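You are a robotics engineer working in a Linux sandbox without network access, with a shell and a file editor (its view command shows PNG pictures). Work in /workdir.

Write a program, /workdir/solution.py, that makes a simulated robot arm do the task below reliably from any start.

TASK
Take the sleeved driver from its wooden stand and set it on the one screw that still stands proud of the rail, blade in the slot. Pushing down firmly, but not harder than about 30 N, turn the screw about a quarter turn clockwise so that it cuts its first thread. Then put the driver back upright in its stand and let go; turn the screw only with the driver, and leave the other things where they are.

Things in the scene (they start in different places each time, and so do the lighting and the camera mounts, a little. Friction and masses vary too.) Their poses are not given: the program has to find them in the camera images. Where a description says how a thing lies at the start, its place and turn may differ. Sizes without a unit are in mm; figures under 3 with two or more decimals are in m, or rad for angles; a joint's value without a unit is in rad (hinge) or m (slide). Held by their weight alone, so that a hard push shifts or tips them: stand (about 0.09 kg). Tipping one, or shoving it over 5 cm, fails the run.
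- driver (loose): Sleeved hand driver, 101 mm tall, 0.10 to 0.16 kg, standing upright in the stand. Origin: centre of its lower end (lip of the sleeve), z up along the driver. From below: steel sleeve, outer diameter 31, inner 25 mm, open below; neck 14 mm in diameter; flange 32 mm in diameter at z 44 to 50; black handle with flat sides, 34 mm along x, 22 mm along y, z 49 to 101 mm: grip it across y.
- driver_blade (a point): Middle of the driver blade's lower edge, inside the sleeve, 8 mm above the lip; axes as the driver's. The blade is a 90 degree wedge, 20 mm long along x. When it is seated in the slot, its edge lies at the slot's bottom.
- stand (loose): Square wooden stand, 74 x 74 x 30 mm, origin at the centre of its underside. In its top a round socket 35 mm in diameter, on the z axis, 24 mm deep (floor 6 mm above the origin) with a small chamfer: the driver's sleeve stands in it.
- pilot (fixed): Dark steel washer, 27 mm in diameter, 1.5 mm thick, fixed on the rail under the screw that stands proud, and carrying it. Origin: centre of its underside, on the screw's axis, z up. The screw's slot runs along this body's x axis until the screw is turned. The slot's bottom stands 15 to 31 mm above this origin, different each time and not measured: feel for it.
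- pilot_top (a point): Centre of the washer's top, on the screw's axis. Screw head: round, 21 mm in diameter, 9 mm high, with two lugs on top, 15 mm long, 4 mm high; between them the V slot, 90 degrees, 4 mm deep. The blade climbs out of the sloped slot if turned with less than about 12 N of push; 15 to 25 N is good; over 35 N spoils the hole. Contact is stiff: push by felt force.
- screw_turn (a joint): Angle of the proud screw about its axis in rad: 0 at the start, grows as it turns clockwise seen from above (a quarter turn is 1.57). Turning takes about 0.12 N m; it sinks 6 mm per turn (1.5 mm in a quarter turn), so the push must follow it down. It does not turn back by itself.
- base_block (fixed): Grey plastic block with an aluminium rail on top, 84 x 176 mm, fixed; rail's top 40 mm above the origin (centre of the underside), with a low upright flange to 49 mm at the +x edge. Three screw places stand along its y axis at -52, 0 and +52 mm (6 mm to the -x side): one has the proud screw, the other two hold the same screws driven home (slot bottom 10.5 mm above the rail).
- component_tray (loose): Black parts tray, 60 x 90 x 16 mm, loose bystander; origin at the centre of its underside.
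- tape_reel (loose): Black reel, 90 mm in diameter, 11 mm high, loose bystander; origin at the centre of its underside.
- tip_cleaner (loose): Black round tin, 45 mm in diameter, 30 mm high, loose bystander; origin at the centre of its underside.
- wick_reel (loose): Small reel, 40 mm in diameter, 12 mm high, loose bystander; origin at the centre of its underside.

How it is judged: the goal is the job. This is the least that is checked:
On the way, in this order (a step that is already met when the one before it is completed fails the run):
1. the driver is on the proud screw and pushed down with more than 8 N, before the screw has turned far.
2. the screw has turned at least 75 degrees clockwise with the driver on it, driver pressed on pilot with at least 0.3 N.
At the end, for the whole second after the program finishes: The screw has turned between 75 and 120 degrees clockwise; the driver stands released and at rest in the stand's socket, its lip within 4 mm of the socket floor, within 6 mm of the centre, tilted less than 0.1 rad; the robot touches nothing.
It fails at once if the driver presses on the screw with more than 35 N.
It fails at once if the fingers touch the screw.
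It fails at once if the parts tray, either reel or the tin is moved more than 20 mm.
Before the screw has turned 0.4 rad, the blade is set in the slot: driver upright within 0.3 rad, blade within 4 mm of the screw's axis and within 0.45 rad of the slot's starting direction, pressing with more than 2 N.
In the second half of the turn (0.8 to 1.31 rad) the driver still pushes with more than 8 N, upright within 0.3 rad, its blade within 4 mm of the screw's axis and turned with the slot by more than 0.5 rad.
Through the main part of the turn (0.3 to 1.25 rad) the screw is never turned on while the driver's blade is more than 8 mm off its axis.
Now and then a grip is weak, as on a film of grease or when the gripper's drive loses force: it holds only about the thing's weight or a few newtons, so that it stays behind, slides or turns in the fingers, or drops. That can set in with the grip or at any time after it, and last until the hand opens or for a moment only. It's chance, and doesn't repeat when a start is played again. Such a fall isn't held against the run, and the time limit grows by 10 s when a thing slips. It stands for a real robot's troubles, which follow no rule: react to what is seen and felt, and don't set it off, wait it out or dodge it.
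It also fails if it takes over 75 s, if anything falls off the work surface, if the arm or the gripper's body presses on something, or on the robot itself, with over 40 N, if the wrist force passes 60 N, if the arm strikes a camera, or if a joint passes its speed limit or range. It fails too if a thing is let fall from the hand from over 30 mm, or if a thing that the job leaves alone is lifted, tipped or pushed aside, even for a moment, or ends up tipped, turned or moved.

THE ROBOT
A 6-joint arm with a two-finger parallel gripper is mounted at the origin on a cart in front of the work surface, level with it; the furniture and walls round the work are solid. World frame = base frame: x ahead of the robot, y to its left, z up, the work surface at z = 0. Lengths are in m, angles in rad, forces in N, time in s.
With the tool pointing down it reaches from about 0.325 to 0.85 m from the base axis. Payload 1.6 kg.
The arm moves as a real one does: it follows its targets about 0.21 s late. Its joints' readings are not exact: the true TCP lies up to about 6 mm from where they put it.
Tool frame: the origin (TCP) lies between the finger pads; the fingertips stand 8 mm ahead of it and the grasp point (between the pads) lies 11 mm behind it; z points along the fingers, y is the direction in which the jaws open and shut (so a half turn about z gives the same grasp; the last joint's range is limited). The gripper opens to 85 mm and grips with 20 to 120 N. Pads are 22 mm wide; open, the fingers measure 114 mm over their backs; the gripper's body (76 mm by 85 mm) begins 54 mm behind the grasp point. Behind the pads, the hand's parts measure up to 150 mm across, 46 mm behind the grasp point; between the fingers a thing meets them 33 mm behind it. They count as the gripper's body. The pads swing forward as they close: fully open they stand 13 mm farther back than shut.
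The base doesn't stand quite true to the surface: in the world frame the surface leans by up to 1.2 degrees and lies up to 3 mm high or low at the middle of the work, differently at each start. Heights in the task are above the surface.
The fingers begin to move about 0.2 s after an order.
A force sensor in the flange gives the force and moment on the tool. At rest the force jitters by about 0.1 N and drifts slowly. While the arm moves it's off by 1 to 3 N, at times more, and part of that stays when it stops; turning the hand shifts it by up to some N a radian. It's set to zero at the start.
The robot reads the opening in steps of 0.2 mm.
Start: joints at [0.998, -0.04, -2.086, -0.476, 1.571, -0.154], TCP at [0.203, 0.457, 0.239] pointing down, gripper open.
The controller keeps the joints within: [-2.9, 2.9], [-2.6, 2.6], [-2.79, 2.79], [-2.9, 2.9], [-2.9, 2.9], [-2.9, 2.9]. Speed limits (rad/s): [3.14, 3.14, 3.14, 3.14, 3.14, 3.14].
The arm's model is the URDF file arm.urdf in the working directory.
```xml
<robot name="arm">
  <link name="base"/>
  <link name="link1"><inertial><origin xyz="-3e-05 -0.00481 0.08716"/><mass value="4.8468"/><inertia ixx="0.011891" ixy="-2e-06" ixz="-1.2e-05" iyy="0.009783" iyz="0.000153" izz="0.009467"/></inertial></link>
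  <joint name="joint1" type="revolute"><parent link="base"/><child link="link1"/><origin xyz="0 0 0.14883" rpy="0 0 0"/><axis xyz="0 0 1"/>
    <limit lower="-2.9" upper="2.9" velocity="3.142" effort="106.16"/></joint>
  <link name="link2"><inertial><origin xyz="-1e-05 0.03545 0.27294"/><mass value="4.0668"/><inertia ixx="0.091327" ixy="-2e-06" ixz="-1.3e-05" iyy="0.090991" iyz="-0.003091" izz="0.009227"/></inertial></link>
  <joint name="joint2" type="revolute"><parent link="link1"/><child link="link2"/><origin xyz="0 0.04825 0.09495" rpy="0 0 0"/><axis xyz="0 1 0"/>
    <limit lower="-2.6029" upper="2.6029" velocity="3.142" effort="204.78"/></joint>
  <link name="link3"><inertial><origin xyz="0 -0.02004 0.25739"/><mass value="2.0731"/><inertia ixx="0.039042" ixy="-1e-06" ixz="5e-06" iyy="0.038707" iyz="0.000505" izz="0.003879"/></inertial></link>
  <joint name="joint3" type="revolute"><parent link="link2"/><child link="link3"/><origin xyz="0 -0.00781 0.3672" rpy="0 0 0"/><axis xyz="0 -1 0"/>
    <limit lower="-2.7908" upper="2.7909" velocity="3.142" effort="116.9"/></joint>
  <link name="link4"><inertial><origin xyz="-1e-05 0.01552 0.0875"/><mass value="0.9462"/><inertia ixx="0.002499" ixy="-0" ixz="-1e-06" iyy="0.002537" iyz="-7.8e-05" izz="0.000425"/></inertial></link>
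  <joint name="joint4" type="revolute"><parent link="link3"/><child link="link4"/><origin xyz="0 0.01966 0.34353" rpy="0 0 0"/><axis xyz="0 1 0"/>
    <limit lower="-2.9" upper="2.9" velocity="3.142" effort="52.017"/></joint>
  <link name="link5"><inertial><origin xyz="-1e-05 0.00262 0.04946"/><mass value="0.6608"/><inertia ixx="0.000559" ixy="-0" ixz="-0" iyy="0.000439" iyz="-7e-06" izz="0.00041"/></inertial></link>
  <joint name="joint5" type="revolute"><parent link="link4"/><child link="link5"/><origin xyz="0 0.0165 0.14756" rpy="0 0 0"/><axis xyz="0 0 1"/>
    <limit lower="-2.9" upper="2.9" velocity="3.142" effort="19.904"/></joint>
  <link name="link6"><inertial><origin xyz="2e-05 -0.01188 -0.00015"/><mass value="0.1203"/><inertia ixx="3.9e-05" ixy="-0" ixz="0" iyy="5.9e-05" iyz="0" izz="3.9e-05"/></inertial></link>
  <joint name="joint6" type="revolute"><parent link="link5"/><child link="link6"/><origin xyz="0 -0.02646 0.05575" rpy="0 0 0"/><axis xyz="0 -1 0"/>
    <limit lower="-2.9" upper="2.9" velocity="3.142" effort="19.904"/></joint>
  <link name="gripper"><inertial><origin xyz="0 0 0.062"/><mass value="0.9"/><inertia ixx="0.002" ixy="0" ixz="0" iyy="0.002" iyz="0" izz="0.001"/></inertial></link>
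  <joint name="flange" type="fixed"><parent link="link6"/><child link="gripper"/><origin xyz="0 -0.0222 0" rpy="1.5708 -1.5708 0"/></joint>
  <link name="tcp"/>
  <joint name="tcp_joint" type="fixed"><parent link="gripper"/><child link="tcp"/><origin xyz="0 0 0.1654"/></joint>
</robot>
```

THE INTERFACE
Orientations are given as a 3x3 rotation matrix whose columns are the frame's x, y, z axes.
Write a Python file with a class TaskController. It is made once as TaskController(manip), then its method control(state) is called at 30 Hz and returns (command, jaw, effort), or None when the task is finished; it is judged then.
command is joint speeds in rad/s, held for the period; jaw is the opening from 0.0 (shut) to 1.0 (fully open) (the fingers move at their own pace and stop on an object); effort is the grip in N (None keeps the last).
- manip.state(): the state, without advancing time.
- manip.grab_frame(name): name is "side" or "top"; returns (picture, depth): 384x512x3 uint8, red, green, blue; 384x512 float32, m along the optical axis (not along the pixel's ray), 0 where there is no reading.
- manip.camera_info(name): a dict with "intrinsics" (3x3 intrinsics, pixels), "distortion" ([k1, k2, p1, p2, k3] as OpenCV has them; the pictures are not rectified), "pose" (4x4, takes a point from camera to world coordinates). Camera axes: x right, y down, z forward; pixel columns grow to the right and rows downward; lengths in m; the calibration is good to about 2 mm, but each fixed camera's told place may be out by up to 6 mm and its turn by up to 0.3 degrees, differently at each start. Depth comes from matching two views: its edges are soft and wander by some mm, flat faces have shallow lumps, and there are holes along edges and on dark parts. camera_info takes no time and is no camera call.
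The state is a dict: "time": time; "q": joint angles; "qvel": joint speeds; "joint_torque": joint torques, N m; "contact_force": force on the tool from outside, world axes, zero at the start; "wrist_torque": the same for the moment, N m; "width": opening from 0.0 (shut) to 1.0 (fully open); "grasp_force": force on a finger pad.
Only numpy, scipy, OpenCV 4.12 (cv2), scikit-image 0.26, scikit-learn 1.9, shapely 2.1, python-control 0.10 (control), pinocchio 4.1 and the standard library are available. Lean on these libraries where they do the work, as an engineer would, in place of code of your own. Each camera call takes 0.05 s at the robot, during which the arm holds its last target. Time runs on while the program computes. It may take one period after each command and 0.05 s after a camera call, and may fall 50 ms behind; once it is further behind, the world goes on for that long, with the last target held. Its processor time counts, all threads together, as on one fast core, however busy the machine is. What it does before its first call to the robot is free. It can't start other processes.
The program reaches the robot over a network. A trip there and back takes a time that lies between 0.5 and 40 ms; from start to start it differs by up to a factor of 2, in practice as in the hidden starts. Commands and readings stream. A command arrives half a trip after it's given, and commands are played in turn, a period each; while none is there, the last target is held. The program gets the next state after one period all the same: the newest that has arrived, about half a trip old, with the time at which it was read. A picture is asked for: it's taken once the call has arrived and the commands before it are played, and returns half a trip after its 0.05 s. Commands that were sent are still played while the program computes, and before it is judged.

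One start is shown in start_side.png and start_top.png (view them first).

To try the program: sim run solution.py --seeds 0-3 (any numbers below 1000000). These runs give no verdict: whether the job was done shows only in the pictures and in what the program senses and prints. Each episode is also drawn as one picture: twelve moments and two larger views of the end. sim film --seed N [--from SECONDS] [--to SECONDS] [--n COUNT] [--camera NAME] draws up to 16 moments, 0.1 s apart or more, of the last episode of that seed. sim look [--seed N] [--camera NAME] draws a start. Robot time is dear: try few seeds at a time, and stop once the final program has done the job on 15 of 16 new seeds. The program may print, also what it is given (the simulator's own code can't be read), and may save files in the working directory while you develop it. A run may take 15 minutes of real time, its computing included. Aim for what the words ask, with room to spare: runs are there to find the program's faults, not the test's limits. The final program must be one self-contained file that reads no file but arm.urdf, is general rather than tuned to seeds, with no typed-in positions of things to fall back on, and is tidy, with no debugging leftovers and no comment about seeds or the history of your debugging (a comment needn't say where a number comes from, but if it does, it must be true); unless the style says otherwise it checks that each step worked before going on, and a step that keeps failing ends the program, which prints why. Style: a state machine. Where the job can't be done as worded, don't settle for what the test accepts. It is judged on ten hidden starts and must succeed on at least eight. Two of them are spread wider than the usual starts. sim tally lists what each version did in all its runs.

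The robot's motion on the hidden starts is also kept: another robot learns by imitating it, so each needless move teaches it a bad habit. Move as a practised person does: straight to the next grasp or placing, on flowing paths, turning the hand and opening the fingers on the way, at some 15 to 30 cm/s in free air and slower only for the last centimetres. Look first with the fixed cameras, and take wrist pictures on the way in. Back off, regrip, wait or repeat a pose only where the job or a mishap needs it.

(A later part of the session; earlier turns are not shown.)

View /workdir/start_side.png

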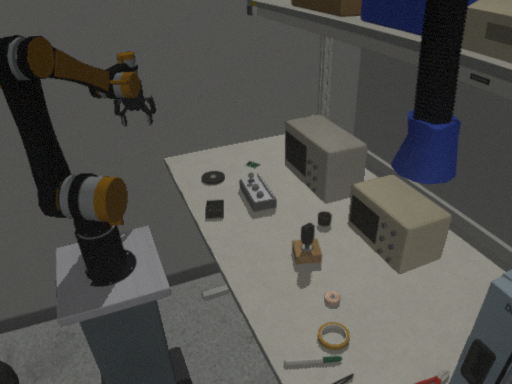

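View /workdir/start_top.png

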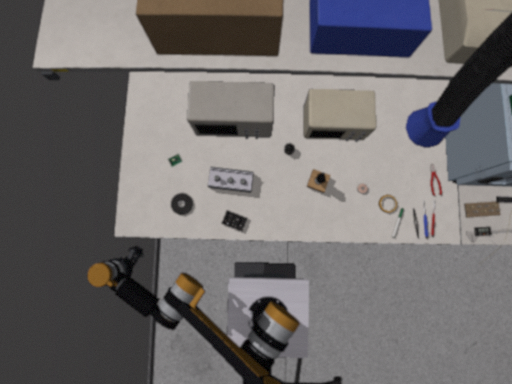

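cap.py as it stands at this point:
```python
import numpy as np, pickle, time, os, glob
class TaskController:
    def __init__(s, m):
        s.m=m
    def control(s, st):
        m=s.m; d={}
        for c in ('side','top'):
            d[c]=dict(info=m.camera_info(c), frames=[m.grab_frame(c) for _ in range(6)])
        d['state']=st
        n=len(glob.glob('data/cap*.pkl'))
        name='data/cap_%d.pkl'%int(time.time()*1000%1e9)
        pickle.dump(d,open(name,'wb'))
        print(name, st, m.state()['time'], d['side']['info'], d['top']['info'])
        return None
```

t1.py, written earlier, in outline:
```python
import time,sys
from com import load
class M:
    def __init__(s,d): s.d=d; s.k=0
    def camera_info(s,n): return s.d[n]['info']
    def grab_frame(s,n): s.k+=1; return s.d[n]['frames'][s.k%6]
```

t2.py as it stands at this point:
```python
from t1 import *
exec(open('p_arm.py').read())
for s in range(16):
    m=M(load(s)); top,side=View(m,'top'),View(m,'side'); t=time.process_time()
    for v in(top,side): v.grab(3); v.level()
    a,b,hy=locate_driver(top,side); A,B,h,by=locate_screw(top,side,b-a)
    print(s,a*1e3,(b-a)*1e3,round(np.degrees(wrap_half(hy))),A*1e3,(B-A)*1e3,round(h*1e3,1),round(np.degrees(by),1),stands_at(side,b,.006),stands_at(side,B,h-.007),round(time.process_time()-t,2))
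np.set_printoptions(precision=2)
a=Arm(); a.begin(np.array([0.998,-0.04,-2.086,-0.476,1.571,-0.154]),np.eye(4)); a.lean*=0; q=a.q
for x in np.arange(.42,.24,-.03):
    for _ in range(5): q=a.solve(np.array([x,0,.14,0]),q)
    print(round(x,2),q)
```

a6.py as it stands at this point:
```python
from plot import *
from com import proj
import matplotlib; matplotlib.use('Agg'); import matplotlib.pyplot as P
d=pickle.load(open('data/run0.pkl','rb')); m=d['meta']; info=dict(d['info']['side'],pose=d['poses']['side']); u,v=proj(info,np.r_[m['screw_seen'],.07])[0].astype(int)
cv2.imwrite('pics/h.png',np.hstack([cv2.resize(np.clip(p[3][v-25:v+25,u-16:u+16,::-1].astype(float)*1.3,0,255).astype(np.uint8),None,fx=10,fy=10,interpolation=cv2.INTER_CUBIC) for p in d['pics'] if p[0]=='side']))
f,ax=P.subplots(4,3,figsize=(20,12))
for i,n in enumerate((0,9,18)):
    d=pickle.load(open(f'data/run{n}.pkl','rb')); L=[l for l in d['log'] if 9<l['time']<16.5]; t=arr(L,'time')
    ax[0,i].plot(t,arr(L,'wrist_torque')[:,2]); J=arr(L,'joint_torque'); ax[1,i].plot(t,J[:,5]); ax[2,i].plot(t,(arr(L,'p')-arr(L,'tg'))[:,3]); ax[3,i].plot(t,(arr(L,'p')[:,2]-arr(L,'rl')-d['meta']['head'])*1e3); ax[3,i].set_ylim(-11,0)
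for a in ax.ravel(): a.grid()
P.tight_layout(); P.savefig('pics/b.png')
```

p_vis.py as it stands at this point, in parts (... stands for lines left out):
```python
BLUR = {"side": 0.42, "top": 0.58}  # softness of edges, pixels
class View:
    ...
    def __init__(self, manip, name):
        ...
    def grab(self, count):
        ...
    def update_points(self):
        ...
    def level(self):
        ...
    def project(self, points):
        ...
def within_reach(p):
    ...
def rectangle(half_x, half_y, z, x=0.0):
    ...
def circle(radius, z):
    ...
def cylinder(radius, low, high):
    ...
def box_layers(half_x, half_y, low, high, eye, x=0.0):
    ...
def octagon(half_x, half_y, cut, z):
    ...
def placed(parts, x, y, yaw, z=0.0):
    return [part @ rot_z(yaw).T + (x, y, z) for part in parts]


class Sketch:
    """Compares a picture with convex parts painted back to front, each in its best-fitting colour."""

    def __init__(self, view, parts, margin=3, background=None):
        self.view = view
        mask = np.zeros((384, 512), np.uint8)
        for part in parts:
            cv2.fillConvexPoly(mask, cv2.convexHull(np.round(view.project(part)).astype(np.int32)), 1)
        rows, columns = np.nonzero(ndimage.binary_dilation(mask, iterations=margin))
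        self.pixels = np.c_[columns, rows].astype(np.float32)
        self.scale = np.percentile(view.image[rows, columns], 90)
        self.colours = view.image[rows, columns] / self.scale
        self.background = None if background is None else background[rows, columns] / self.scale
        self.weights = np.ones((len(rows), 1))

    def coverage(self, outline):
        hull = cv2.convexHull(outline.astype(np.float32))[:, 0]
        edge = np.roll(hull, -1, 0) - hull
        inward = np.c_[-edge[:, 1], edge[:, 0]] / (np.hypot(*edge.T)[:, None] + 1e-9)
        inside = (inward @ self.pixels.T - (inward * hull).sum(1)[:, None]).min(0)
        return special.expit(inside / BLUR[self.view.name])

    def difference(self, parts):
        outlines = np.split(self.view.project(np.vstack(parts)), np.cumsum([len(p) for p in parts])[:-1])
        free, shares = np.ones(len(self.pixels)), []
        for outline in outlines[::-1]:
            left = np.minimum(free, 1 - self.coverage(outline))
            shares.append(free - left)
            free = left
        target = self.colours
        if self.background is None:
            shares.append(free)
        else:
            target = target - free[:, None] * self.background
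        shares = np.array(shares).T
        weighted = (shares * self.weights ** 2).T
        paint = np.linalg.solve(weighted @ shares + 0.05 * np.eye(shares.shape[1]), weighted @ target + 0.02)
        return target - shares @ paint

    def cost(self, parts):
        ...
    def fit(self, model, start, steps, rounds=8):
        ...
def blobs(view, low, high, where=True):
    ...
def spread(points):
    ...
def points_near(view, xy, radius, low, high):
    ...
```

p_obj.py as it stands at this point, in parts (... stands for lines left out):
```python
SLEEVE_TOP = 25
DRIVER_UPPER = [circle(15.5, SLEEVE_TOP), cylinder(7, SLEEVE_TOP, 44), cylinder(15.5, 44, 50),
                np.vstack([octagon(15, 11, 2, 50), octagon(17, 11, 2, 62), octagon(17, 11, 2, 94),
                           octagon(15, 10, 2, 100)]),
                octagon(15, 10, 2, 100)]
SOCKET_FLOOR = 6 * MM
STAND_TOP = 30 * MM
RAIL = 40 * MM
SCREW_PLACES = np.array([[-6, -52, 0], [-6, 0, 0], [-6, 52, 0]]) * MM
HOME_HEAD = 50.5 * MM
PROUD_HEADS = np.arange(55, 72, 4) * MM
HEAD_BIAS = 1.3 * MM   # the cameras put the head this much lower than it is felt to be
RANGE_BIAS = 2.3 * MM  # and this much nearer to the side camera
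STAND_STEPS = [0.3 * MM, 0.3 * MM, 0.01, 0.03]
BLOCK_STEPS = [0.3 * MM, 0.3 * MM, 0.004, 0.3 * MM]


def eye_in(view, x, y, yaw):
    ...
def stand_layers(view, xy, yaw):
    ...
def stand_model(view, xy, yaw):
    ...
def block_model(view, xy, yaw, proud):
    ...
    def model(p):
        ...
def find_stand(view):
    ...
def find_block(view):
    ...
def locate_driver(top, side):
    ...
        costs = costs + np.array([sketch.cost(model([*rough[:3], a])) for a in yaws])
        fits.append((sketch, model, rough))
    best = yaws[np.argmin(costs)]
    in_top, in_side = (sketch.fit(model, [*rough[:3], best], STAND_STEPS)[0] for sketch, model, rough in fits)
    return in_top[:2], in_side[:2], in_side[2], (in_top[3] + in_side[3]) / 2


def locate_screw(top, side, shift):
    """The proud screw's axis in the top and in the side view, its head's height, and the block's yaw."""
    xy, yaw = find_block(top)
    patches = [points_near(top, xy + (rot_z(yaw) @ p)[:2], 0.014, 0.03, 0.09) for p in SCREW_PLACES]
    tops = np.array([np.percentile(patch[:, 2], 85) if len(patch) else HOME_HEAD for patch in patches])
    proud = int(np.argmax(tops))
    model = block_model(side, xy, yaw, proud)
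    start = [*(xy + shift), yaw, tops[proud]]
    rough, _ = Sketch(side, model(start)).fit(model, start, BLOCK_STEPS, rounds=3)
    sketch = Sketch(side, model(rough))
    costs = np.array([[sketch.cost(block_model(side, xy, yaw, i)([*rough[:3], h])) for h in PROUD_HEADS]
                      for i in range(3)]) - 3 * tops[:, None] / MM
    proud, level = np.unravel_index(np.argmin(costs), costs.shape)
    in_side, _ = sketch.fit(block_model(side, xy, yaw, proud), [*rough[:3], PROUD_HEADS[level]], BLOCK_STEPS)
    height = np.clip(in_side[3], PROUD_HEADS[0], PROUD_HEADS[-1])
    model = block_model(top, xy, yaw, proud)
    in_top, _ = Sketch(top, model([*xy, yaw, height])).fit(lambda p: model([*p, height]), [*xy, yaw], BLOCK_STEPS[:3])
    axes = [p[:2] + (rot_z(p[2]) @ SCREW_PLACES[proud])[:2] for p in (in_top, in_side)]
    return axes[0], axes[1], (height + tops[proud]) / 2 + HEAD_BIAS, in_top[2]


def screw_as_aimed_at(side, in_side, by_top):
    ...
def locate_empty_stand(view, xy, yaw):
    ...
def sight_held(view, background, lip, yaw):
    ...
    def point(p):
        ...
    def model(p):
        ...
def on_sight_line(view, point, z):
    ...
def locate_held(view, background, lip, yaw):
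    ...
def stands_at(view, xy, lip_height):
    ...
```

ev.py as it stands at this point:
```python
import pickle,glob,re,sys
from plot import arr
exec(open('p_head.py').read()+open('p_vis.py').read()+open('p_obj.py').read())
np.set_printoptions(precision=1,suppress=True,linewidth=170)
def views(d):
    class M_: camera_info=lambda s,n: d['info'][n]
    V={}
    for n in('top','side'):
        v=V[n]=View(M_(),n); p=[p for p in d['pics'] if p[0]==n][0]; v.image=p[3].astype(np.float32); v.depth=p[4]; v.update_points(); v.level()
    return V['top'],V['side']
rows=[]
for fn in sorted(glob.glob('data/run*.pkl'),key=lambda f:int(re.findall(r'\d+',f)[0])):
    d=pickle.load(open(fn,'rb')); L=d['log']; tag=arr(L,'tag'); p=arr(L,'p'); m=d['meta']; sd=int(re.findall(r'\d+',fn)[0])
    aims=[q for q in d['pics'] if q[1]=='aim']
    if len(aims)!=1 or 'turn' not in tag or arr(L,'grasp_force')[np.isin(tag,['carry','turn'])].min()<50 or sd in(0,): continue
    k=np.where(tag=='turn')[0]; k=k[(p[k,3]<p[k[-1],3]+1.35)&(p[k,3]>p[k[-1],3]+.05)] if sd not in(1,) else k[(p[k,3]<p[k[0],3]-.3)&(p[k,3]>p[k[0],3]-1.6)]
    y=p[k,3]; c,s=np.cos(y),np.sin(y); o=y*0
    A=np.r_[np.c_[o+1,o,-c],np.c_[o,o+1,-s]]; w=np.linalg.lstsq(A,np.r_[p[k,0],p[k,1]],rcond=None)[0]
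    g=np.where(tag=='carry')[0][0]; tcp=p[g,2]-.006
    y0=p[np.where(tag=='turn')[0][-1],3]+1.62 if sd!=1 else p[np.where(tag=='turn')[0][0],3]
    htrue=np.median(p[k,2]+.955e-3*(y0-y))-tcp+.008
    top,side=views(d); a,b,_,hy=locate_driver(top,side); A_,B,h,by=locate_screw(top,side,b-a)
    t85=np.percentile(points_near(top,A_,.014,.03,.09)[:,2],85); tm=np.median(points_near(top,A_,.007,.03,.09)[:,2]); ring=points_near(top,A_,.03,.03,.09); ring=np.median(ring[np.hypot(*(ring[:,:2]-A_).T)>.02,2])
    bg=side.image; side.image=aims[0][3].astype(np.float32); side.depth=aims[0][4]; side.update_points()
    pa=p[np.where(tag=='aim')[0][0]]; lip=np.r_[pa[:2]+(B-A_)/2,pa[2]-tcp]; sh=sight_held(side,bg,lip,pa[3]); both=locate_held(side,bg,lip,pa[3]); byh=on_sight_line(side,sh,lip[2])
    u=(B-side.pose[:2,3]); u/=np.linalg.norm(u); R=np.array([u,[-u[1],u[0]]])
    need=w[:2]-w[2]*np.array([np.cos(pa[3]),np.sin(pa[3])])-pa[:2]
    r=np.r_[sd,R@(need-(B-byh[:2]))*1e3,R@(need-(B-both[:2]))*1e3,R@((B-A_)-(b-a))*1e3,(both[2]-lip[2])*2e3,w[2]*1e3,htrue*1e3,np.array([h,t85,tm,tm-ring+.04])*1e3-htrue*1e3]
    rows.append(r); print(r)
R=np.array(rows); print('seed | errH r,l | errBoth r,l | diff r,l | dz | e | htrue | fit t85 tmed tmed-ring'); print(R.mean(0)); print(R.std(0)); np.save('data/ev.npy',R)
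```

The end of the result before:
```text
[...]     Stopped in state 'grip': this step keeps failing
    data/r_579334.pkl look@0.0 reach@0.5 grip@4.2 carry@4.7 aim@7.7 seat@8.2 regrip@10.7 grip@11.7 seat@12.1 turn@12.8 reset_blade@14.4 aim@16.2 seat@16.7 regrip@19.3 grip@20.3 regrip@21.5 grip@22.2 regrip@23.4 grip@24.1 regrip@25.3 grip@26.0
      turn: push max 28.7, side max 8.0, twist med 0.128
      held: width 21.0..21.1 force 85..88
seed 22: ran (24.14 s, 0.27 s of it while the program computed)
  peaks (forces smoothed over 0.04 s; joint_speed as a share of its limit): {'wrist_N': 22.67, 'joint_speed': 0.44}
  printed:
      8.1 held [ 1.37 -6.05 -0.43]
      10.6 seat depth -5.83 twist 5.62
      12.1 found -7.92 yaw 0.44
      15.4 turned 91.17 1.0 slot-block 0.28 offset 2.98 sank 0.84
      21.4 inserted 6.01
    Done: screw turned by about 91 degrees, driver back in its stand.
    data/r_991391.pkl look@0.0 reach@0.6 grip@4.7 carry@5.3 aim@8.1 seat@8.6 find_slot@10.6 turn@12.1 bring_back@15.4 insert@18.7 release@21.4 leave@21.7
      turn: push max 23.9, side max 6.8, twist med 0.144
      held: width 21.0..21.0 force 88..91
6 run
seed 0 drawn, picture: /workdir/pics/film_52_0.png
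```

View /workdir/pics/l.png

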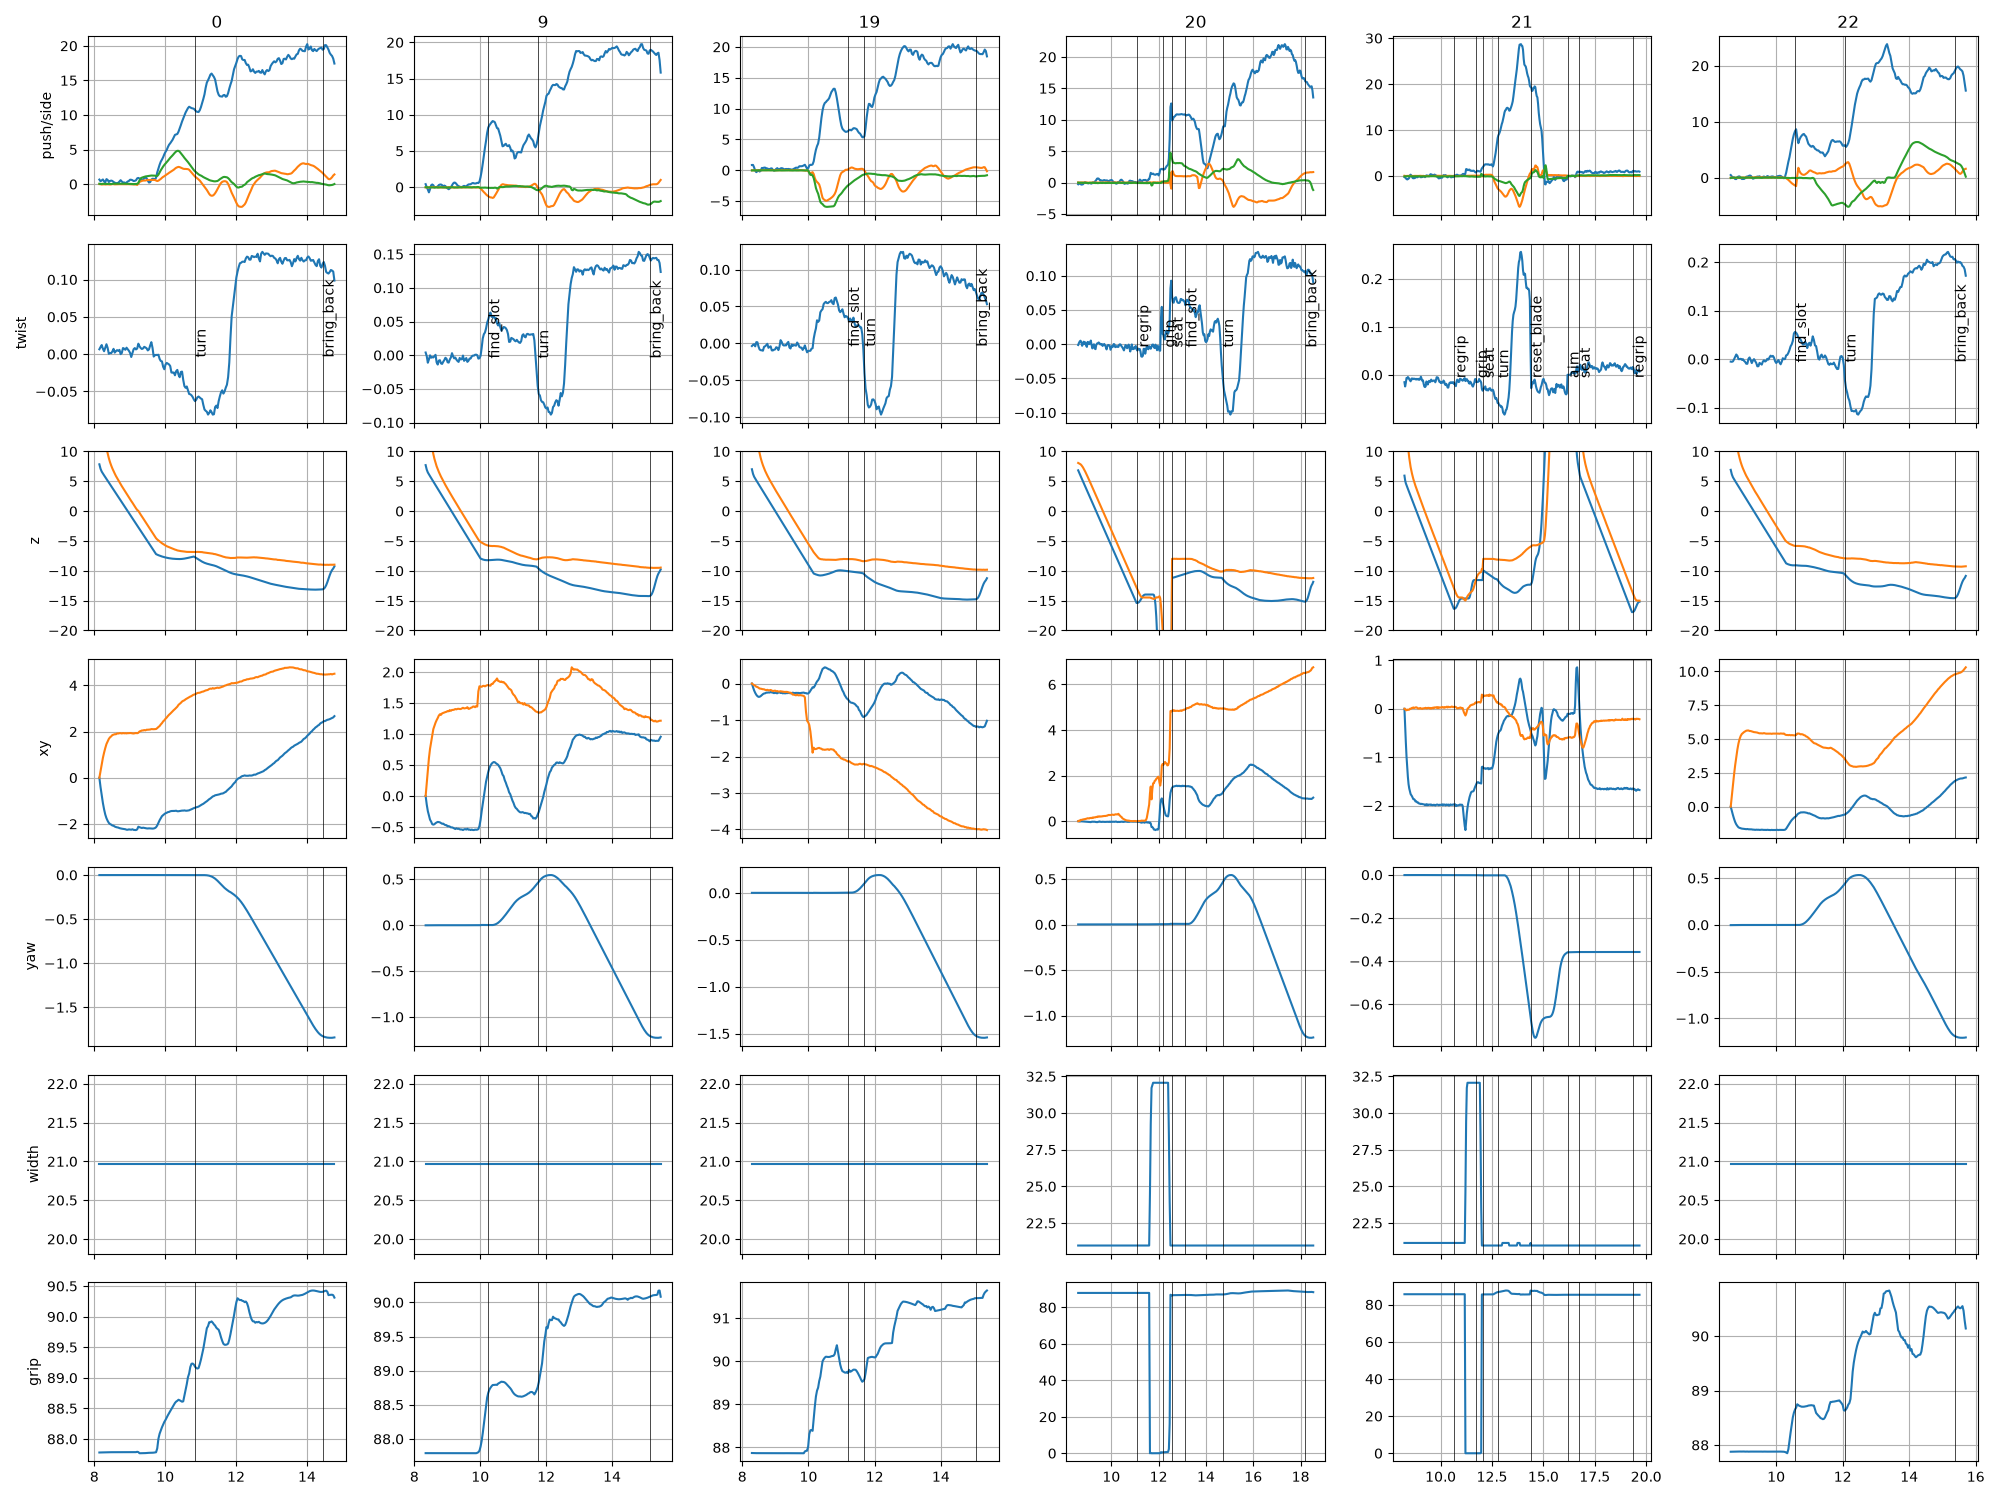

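```bash
cd /workdir; cat > a8.py <<'E'
exec(open('ev.py').read().split('rows=[]')[0])
for sd in sys.argv[1:]:
    d=pickle.load(open(f'data/run{sd}.pkl','rb')); m=d['meta']; top,side=views(d); xy,yaw=find_block(top); print(m['head'],m['screw']*1e3,xy*1e3,yaw)
    print([np.percentile(points_near(top, xy + (rot_z(yaw) @ p)[:2], 0.014, 0.03, 0.09)[:,2],85)*1e3 for p in SCREW_PLACES],[(xy + (rot_z(yaw) @ p)[:2])*1e3 for p in SCREW_PLACES])
    u,v=side.project(np.r_[xy,.06][None])[0].astype(int); R=lambda I:cv2.resize(np.clip(I[:,:,::-1].astype(float)*1.3,0,255).astype(np.uint8),None,fx=8,fy=8,interpolation=cv2.INTER_CUBIC)
    ims=[R(p[3][v-36:v+28,u-28:u+28]) for p in d['pics'] if p[0]=='side'][:3]
    u,v=top.project(np.r_[xy,.04][None])[0].astype(int); Z=np.nan_to_num(top.points[v-32:v+32,u-30:u+30,2]); ims.append(R(cv2.applyColorMap(np.clip((Z-.03)/.04*255,0,255).astype(np.uint8),cv2.COLORMAP_TURBO)[:,:,::-1]/1.3))
    cv2.imwrite('pics/h.png',np.hstack(ims))
E
python3 a8.py 21
```

View /workdir/pics/h.png

View /workdir/pics/film_52_21.png

```text
0.061928598975383435 [453.9 217.7] [449.  168.1] -0.2879921867825851
[np.float64(55.42980464670268), np.float64(50.22911151150578), np.float64(51.443720022154956)] [array([428.5, 120. ]), array([443.3, 169.8]), array([458.1, 219.7])]
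```

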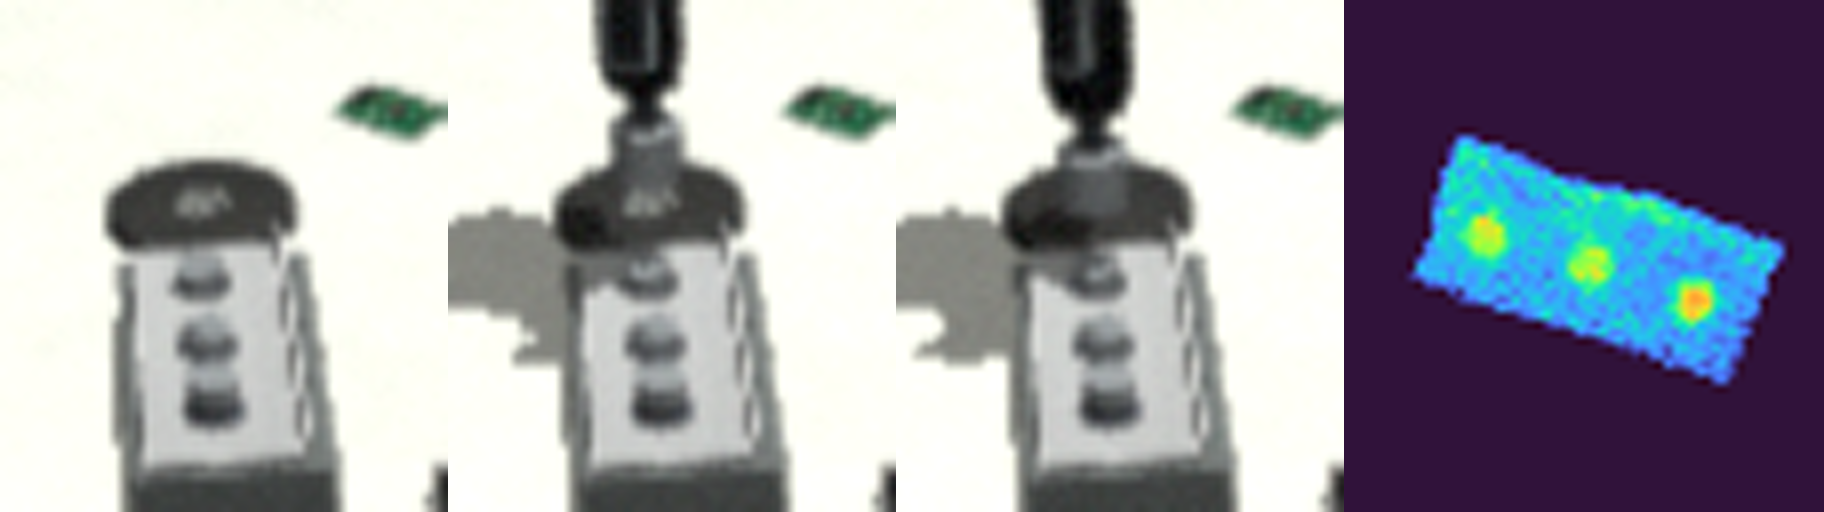

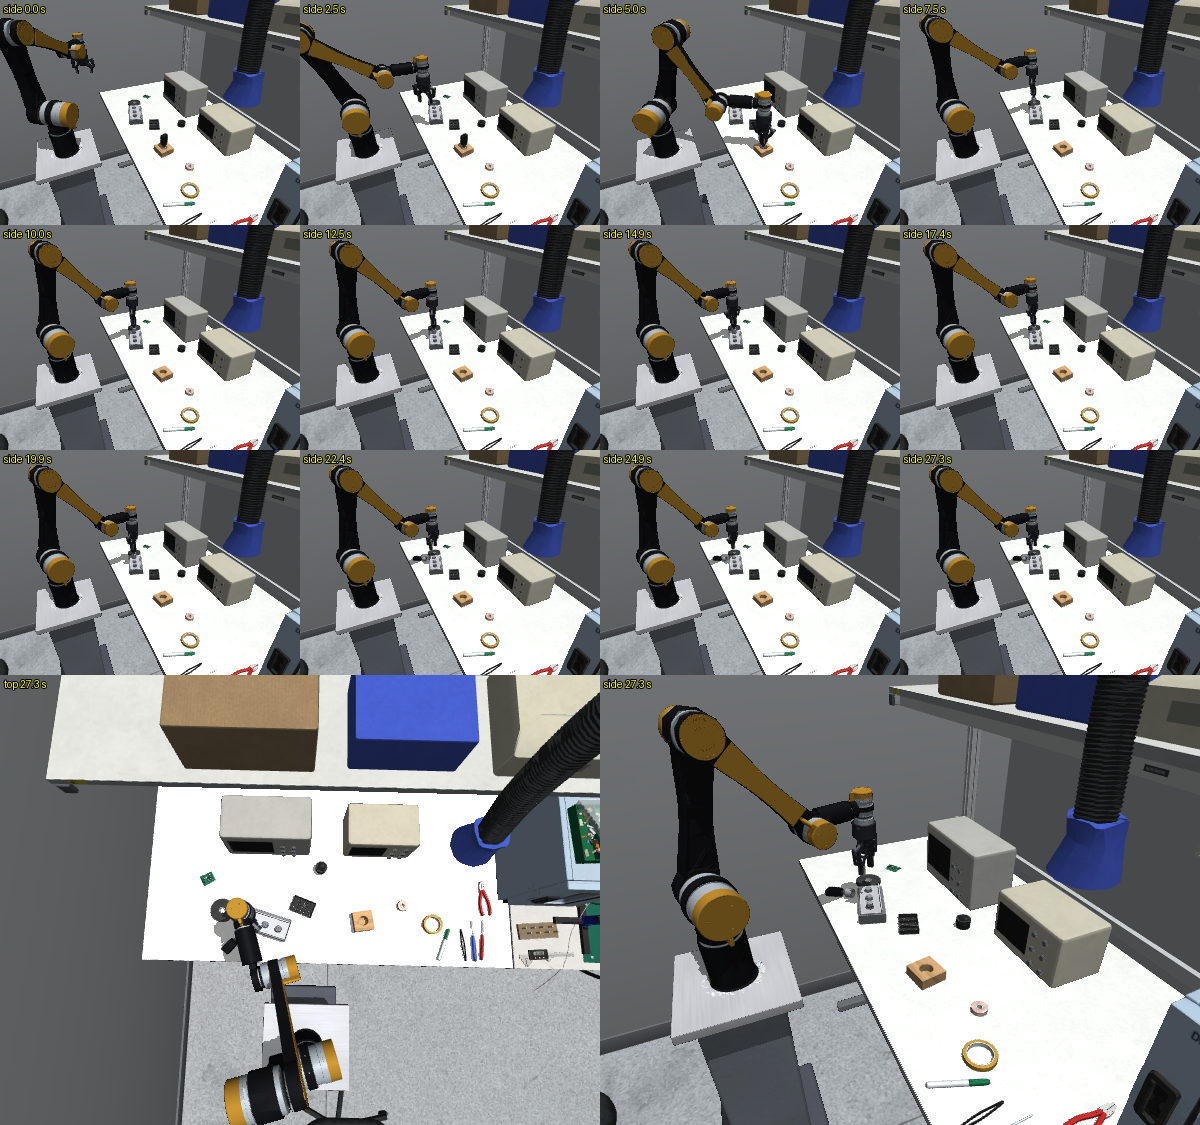

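```bash
cd /workdir; sed -i 's/range(6)/range(3)/; s/print(name, st.*/print(name)/; s/name=.*/name="data\/cap_%d.pkl"%int(abs(d["top"]["info"]["pose"][0,3])*1e9)/' cap.py; sim run cap.py --seeds 100-139 > cap.log; grep -E -o "^seed [0-9]+|data/cap_[0-9]+.pkl" cap.log | paste - - | while read a n f; do mv $f data/s$n.pkl; done
sed -i 's/\[s.k%6\]/[s.k%len(s.d[n]["frames"])]/' t1.py
python3 - <<'E'
def sub(s,a,b):
    assert a in s, a
    return s.replace(a,b)
def cut(s,a,b,new):
    i=s.index(a); j=s.index(b,i); return s[:i]+new+s[j:]
s=open('p_vis.py').read()
s=cut(s,"    def __init__(self, view, parts","    def coverage(",'''    def __init__(self, view, parts, margin=3, background=None):
        """Without a picture of the background, it is continued inward from round the parts."""
        self.view = view
        mask = np.zeros((384, 512), np.uint8)
        for part in parts:
            cv2.fillConvexPoly(mask, cv2.convexHull(np.round(view.project(part)).astype(np.int32)), 1)
        mask = cv2.dilate(mask, cv2.getStructuringElement(cv2.MORPH_ELLIPSE, (2 * margin + 1,) * 2))
        rows, columns = np.nonzero(mask)
        if len(rows) < 50:
            raise Failure(f"the work lies outside the {view.name} camera's picture")
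        if background is None:
            top, left = max(rows.min() - 1, 0), max(columns.min() - 1, 0)
            window = np.s_[top:rows.max() + 2, left:columns.max() + 2]
            nearest = ndimage.distance_transform_edt(mask[window], return_distances=False, return_indices=True)
            behind = view.image[window][tuple(nearest)][rows - top, columns - left]
        else:
            behind = background[rows, columns]
        scale = np.percentile(view.image[rows, columns], 90)
        self.pixels = np.c_[columns, rows].astype(np.float32)
        self.colours, self.background = view.image[rows, columns] / scale, behind / scale
        self.weights = np.ones((len(rows), 1))

''')
s=cut(s,"        target = self.colours\n","        shares = np.array(shares).T","        target = self.colours - free[:, None] * self.background\n")
open('p_vis.py','w').write(s)
s=open('p_obj.py').read()
s=cut(s,"def locate_screw(","    height = np.clip(",'''def head_heights(view, pose):
    """Height of each of the three screws, by depth."""
    patches = [points_near(view, pose[:2] + (rot_z(pose[2]) @ p)[:2], 0.014, 0.03, 0.09) for p in SCREW_PLACES]
    return np.array([np.percentile(patch[:, 2], 85) if len(patch) else RAIL for patch in patches])


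def locate_screw(top, side, shift):
    """The proud screw's axis in the top and in the side view, its head's height, and the block's yaw."""
    xy, yaw = find_block(top)
    tops = head_heights(top, [*xy, yaw])
    model = block_model(side, xy, yaw, np.argmax(tops))
    start = [*(xy + shift), yaw, tops.max()]
    rough, _ = Sketch(side, model(start), margin=4).fit(model, start, BLOCK_STEPS, rounds=3)
    proud = np.argmax(tops + head_heights(side, rough))
    DBG.append((tops, head_heights(side, rough)))
    model = block_model(side, xy, yaw, proud)
    sketch = Sketch(side, model([*rough[:3], tops[proud] + 4 * MM]))
    height = min(tops[proud] + np.arange(-2, 7, 2) * MM, key=lambda h: sketch.cost(model([*rough[:3], h])))
    in_side, _ = sketch.fit(model, [*rough[:3], height], BLOCK_STEPS)
''')
s=sub(s,"np.clip(in_side[3], PROUD_HEADS[0], PROUD_HEADS[-1])","np.clip(in_side[3], tops[proud] - 4 * MM, tops[proud] + 6 * MM)")
s=sub(s,"PROUD_HEADS = np.arange(55, 72, 4) * MM\n","DBG = []\n")
open('p_obj.py','w').write(s)
E
cat > t2.py <<'E'
from t1 import *
import multiprocessing as mp
def f(s):
    m=M(load(s)); top,side=View(m,'top'),View(m,'side'); t=time.process_time()
    for v in(top,side): v.grab(3); v.level()
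    try: a,b,sy,hy=locate_driver(top,side); A,B,h,by=locate_screw(top,side,b-a)
    except Failure as e: return f'{s} FAIL {e}',np.zeros((200,200,3),np.uint8)
    T,S=DBG[-1] if 'DBG' in globals() else (np.zeros(3),)*2; k=np.argmax(T+S); mg=lambda x:(x[k]-np.delete(x,k).max())*1e3
    u,v=side.project(np.r_[b,.06][None])[0].astype(int); I=cv2.resize(np.clip(side.image[v-25:v+25,u-25:u+25,::-1]*1.2,0,255).astype(np.uint8),None,fx=4,fy=4,interpolation=cv2.INTER_CUBIC)
    q=side.project(placed([rectangle(16,10.5,106)],*b,hy)[0]); cv2.polylines(I,[((q-[u-25,v-25]+.5)*4).astype(np.int32)],True,(0,0,255)); cv2.putText(I,str(s),(2,14),0,.5,(255,0,0))
    return f'{s} st {a*1e3} hy {np.degrees(wrap_half(hy)):.0f} sc {A*1e3} diff {((B-A)-(b-a))*1e3} h {h*1e3:.1f} fit-top {(h-HEAD_BIAS-T[k])*2e3:.1f} by {np.degrees(wrap_half(by)):.0f} margins {mg(T):.1f} {mg(S):.1f} {stands_at(side,b,.006)} {time.process_time()-t:.1f}',I
with mp.Pool(4) as p: R=p.map(f,list(range(16))+list(range(100,140)))
print('\n'.join(r[0] for r in R)); cv2.imwrite('pics/h.png',np.vstack([np.hstack([r[1] for r in R[i*8:i*8+8]]) for i in range(7)]))
E
export OMP_NUM_THREADS=1; python3 t2.py; sed -i 's/or sd in(0,)/or sd in(20,21)/; s/t85=np/h=2*(h-HEAD_BIAS)-np.percentile(points_near(top,A_,.014,.03,.09)[:,2],85); t85=np/' ev.py; python3 ev.py; python3 a8.py 21
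```

View /workdir/pics/h.png

```text
0 st [ 442.4 -207.1] hy -18 sc [499.8 169.7] diff [-1.3  1.3] h 63.4 fit-top 5.1 by -20 margins 9.4 7.7 True 1.5
1 st [ 556.4 -279.2] hy 22 sc [590.7  86.1] diff [0.7 3.8] h 59.3 fit-top -2.3 by 18 margins 8.3 4.6 True 1.6
2 st [ 526.2 -328.9] hy 41 sc [509.9 -22.9] diff [-1.2 -2.1] h 67.3 fit-top 1.4 by -16 margins 16.1 13.2 True 1.6
3 st [ 459.2 -171.6] hy 45 sc [408.2 112.6] diff [2.2 2.3] h 65.9 fit-top -1.7 by 3 margins 13.4 10.9 True 1.5
4 st [ 492.8 -140. ] hy 40 sc [573.3 195.3] diff [-2.7  2.8] h 70.1 fit-top 3.5 by -17 margins 14.9 16.5 True 1.4
5 st [ 549.9 -334.6] hy 21 sc [565.9 137.5] diff [-1.1  4. ] h 62.2 fit-top 0.1 by -9 margins 9.5 4.2 True 1.2
6 st [ 510.  -172.6] hy -14 sc [469.6 110.4] diff [1.5 1.2] h 59.4 fit-top -3.5 by -5 margins 9.0 7.8 True 1.2
7 st [ 599.4 -254.2] hy 20 sc [544.9 110.9] diff [-0.9  3.5] h 65.7 fit-top 0.5 by -11 margins 12.8 10.9 True 1.0
8 st [ 528.5 -270.4] hy -27 sc [517.6  60.3] diff [0.1 1. ] h 64.7 fit-top 2.4 by 11 margins 10.8 12.1 True 1.4
9 st [ 533.8 -260. ] hy 54 sc [581.9  87.4] diff [-1.9 -0.3] h 66.7 fit-top 2.7 by 11 margins 13.4 14.2 True 1.6
10 st [ 547.9 -220.6] hy -13 sc [527.3  68.7] diff [-0.   2.4] h 56.1 fit-top 2.7 by -14 margins 2.7 4.0 True 1.3
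11 st [ 517.6 -138.2] hy 6 sc [485.7 160.5] diff [-1.5 -3.1] h 69.5 fit-top 3.8 by -19 margins 15.1 13.5 True 1.1
12 st [ 551.4 -249.1] hy 55 sc [566.7 178. ] diff [-3.5  0.6] h 69.9 fit-top 3.7 by -13 margins 17.8 12.8 True 1.4
13 st [ 591.4 -240.5] hy 23 sc [633.9 220. ] diff [0.5 2.9] h 66.8 fit-top 4.3 by -10 margins 14.5 14.3 True 1.2
14 st [ 550.4 -180. ] hy 7 sc [617.6 100.8] diff [0.1 2.9] h 69.9 fit-top 2.0 by 15 margins 17.3 14.1 True 1.4
15 st [ 647.5 -260.4] hy 7 sc [630.  185.9] diff [0.8 1.2] h 64.7 fit-top -0.7 by -18 margins 11.0 9.2 True 1.4
100 st [ 461.2 -129.8] hy 56 sc [476.5 275.9] diff [-1.6  0.6] h 67.2 fit-top 6.0 by -19 margins 11.7 6.6 True 1.2
101 st [ 481.7 -196.2] hy 25 sc [505.8  94.9] diff [0.3 2.3] h 60.3 fit-top -2.8 by 4 margins 8.5 5.3 True 1.3
102 st [ 524.4 -151.3] hy 1 sc [466.8 108.1] diff [-0.7  2.7] h 65.3 fit-top 3.2 by -8 margins 13.3 10.8 True 1.4
103 st [ 539.4 -130.7] hy 18 sc [498.4 261.1] diff [-0.9  4. ] h 69.1 fit-top 4.6 by 14 margins 12.1 11.8 True 1.3
104 st [ 586.2 -228. ] hy -13 sc [567.3  82.6] diff [1.6 1.9] h 59.2 fit-top -1.1 by -15 margins 9.0 6.1 True 1.5
105 st [ 462.7 -247.2] hy -3 sc [467.3 122.4] diff [-0.8 -0.3] h 62.9 fit-top -1.3 by 0 margins 11.9 9.4 True 1.5
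106 st [ 521.4 -177.7] hy -23 sc [562.3  44.6] diff [-1.  -0.3] h 60.7 fit-top -1.3 by -2 margins 9.1 9.4 True 1.6
107 st [ 420.7 -152.9] hy 55 sc [476.7 198.4] diff [-2.4 -1.2] h 59.9 fit-top 0.6 by 9 margins 9.1 4.6 True 1.4
108 st [ 472.5 -308.8] hy -8 sc [468.6 145.3] diff [1.1 0.3] h 67.3 fit-top 2.4 by -6 margins 15.7 10.5 True 1.2
109 st [ 585.7 -143.6] hy -31 sc [605.8 276.6] diff [0.7 0.1] h 56.8 fit-top 0.3 by -7 margins 3.5 0.0 True 1.3
110 st [ 575.  -328.7] hy 44 sc [587.9 -22.8] diff [0.8 0.4] h 66.5 fit-top 2.7 by -0 margins 13.2 11.4 True 1.8
111 st [ 569.9 -341.5] hy 33 sc [526.5 -43.8] diff [-2.2 -0.1] h 66.5 fit-top 6.0 by 6 margins 10.0 10.7 True 1.6
112 st [ 572.5 -214.7] hy -83 sc [496.3 160.6] diff [ 1.1 -3.7] h 72.5 fit-top 3.6 by -19 margins 17.4 11.7 True 1.5
113 st [ 429.3 -232.5] hy -26 sc [434.1  33.1] diff [-1.5  0.2] h 67.6 fit-top 1.0 by 5 margins 15.8 12.6 True 1.1
114 st [ 481.5 -184.5] hy 13 sc [509.4 170.4] diff [-0.   1.5] h 70.3 fit-top 4.1 by 8 margins 17.0 11.8 True 1.2
115 st [ 515.8 -182.5] hy -20 sc [502.6 105.2] diff [-0.1  1.1] h 69.3 fit-top 2.4 by 13 margins 15.8 14.7 True 1.4
116 st [ 422.1 -138. ] hy -18 sc [462.1 168.4] diff [-0.9  3.8] h 65.0 fit-top 0.8 by 18 margins 12.0 10.1 True 1.4
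117 st [ 482.3 -228.4] hy -11 sc [527.1 171.2] diff [-1.5  0.7] h 61.5 fit-top 1.9 by -6 margins 8.8 3.9 True 1.5
118 st [ 592.4 -102.3] hy 24 sc [594.1 275.9] diff [-0.9  1.9] h 64.3 fit-top 1.9 by -12 margins 12.0 9.7 True 1.5
119 st [ 408.  -179.5] hy -8 sc [492.8 195.7] diff [0.7 1.6] h 58.3 fit-top 0.1 by -14 margins 4.9 2.3 True 1.3
120 st [523.7 -86.1] hy -12 sc [607.3 119.7] diff [-0.8  2.2] h 57.1 fit-top -1.2 by 6 margins 3.8 5.7 True 1.2
121 st [ 546.1 -329.5] hy 9 sc [550.6 -11.7] diff [-0.6  0.1] h 59.0 fit-top 1.9 by 3 margins 6.1 5.8 True 1.6
122 st [ 396.6 -198.1] hy -11 sc [466.  49.] diff [0.9 0.8] h 58.1 fit-top -1.0 by -12 margins 7.2 7.1 True 1.4
123 st [ 424.8 -253. ] hy 21 sc [439.4  70.9] diff [ 2.6 -0. ] h 69.2 fit-top 3.3 by -12 margins 15.1 13.4 True 1.3
124 st [ 405.3 -272.9] hy -19 sc [487.5 145.4] diff [-0.7  1.4] h 66.4 fit-top 2.5 by 10 margins 12.6 13.0 True 1.5
125 st [428.1 -90.6] hy -26 sc [429.8 176.8] diff [0.2 0.8] h 55.2 fit-top -0.1 by -13 margins 2.9 5.1 True 1.3
126 st [ 546.2 -241.2] hy 40 sc [498.2 176.9] diff [-1.5  2.2] h 69.0 fit-top 0.7 by 19 margins 14.9 12.1 True 1.5
127 st [ 455.7 -133.8] hy 30 sc [456.   89.6] diff [0.5 2.7] h 61.4 fit-top -1.2 by 16 margins 10.0 7.7 True 1.3
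128 st [ 545.9 -224.3] hy 21 sc [582.7 164.4] diff [2.9 3.4] h 56.1 fit-top -1.8 by -4 margins 4.3 2.0 True 1.2
129 st [ 483.8 -151.8] hy 33 sc [514.2 140.9] diff [0.4 2.5] h 61.4 fit-top 0.7 by 16 margins 8.6 9.6 True 1.8
130 st [ 515.9 -170.7] hy -12 sc [485.9 149. ] diff [0.4 1.3] h 59.8 fit-top -0.6 by -4 margins 7.3 9.0 True 1.6
131 st [ 533.3 -356.6] hy -29 sc [568.5  65.1] diff [1.7 0.7] h 57.2 fit-top 0.4 by -14 margins 4.8 0.7 True 1.5
132 st [ 398.6 -199. ] hy 75 sc [444.6 101.2] diff [-0.1  1.7] h 70.6 fit-top 1.0 by 15 margins 16.5 13.1 True 1.5
133 st [ 469.3 -225.5] hy -22 sc [490.5 132.5] diff [2. 2.] h 57.9 fit-top 1.7 by 3 margins 5.2 3.5 True 1.4
134 st [ 528.8 -225.7] hy -22 sc [620.2 100.3] diff [1.2 1.8] h 60.6 fit-top 0.0 by 11 margins 8.1 10.1 True 1.2
135 st [ 381.4 -296.8] hy 15 sc [416.5   0.7] diff [ 1.6 -1.6] h 64.8 fit-top 3.9 by 20 margins 10.9 13.9 True 1.4
136 st [ 543.8 -282.3] hy 4 sc [560.3  22.4] diff [ 2.2 -0.9] h 64.9 fit-top 2.0 by -5 margins 10.1 12.0 True 1.2
137 st [ 528.9 -252.1] hy 47 sc [506.8   8.2] diff [-0.5  1.1] h 60.3 fit-top -1.4 by 5 margins 7.9 6.6 True 1.3
138 st [ 576.  -287.6] hy 57 sc [538.1 104.9] diff [1.6 0.9] h 67.7 fit-top 0.5 by 18 margins 13.5 13.6 True 1.1
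139 st [ 538.6 -320.8] hy 14 sc [537.3  79.5] diff [2.4 2.4] h 57.1 fit-top -0.5 by -17 margins 5.0 2.7 True 1.3
[ 0.   4.3 -0.9  4.4 -0.9  0.9  1.6 -0.2  1.8 63.7  1.2 -4.9 -4.2 -1.6]
[ 1.   1.4 -0.6  1.5 -0.6  3.6  1.2 -0.1  3.9 58.2 -2.2 -0.   0.3  1. ]
[ 2.   5.2 -0.8  3.4 -0.8 -2.4  0.2  2.4 -1.1 65.8  0.7  0.  -0.   1. ]
[ 3.  -1.  -0.2  1.  -0.2  2.9 -1.4 -2.3 -0.9 67.3 -3.5 -1.6 -0.5 -0.6]
[ 4.   1.8 -1.1  1.  -1.1  1.6  3.6  0.9  5.8 70.1  0.5 -3.4 -2.1 -1.5]
[ 5.   0.2 -0.7 -0.9 -0.7  3.3  2.6  1.2  5.8 63.  -2.  -2.8 -2.5 -1. ]
[ 6.   2.9 -0.8  1.7 -0.8  1.7 -1.   1.4 -3.  59.1 -2.8  0.1  0.7  0.7]
[ 7.  -0.1 -1.2 -0.3 -1.2  2.9  2.3  0.2  1.3 65.8 -1.1 -0.8 -0.3 -0.3]
[ 9.   4.5 -1.3  4.4 -1.3 -1.   1.7  0.1 -0.5 66.   0.9 -3.6 -3.5 -2.3]
[18.   2.7 -0.4  0.5 -0.4  1.2  2.1  2.6  0.6 65.2  0.4 -4.1 -4.7 -4. ]
[ 19.  -68.9  -2.1   5.6  -2.2   2.    0.6 -98.5  -1.1  62.3  -1.2   1.5   2.6   2.1]
[22.   1.7 -0.9  2.4 -0.9  0.2 -0.1 -0.8  4.4 61.1 -2.2 -0.9 -0.9  0.1]
seed | errH r,l | errBoth r,l | diff r,l | dz | e | htrue | fit t85 tmed tmed-ring
[ 8.  -3.8 -0.9  2.1 -0.9  1.4  1.1 -7.8  1.4 64.  -1.  -1.7 -1.3 -0.5]
[ 7.2 19.7  0.5  1.9  0.5  1.7  1.4 27.4  2.8  3.3  1.6  1.9  2.1  1.6]
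0.061928598975383435 [453.9 217.7] [449.  168.1] -0.2872538531269571
[np.float64(55.42980464670268), np.float64(50.22911151150578), np.float64(51.443720022154956)] [array([428.5, 119.9]), array([443.3, 169.8]), array([458. , 219.7])]
```

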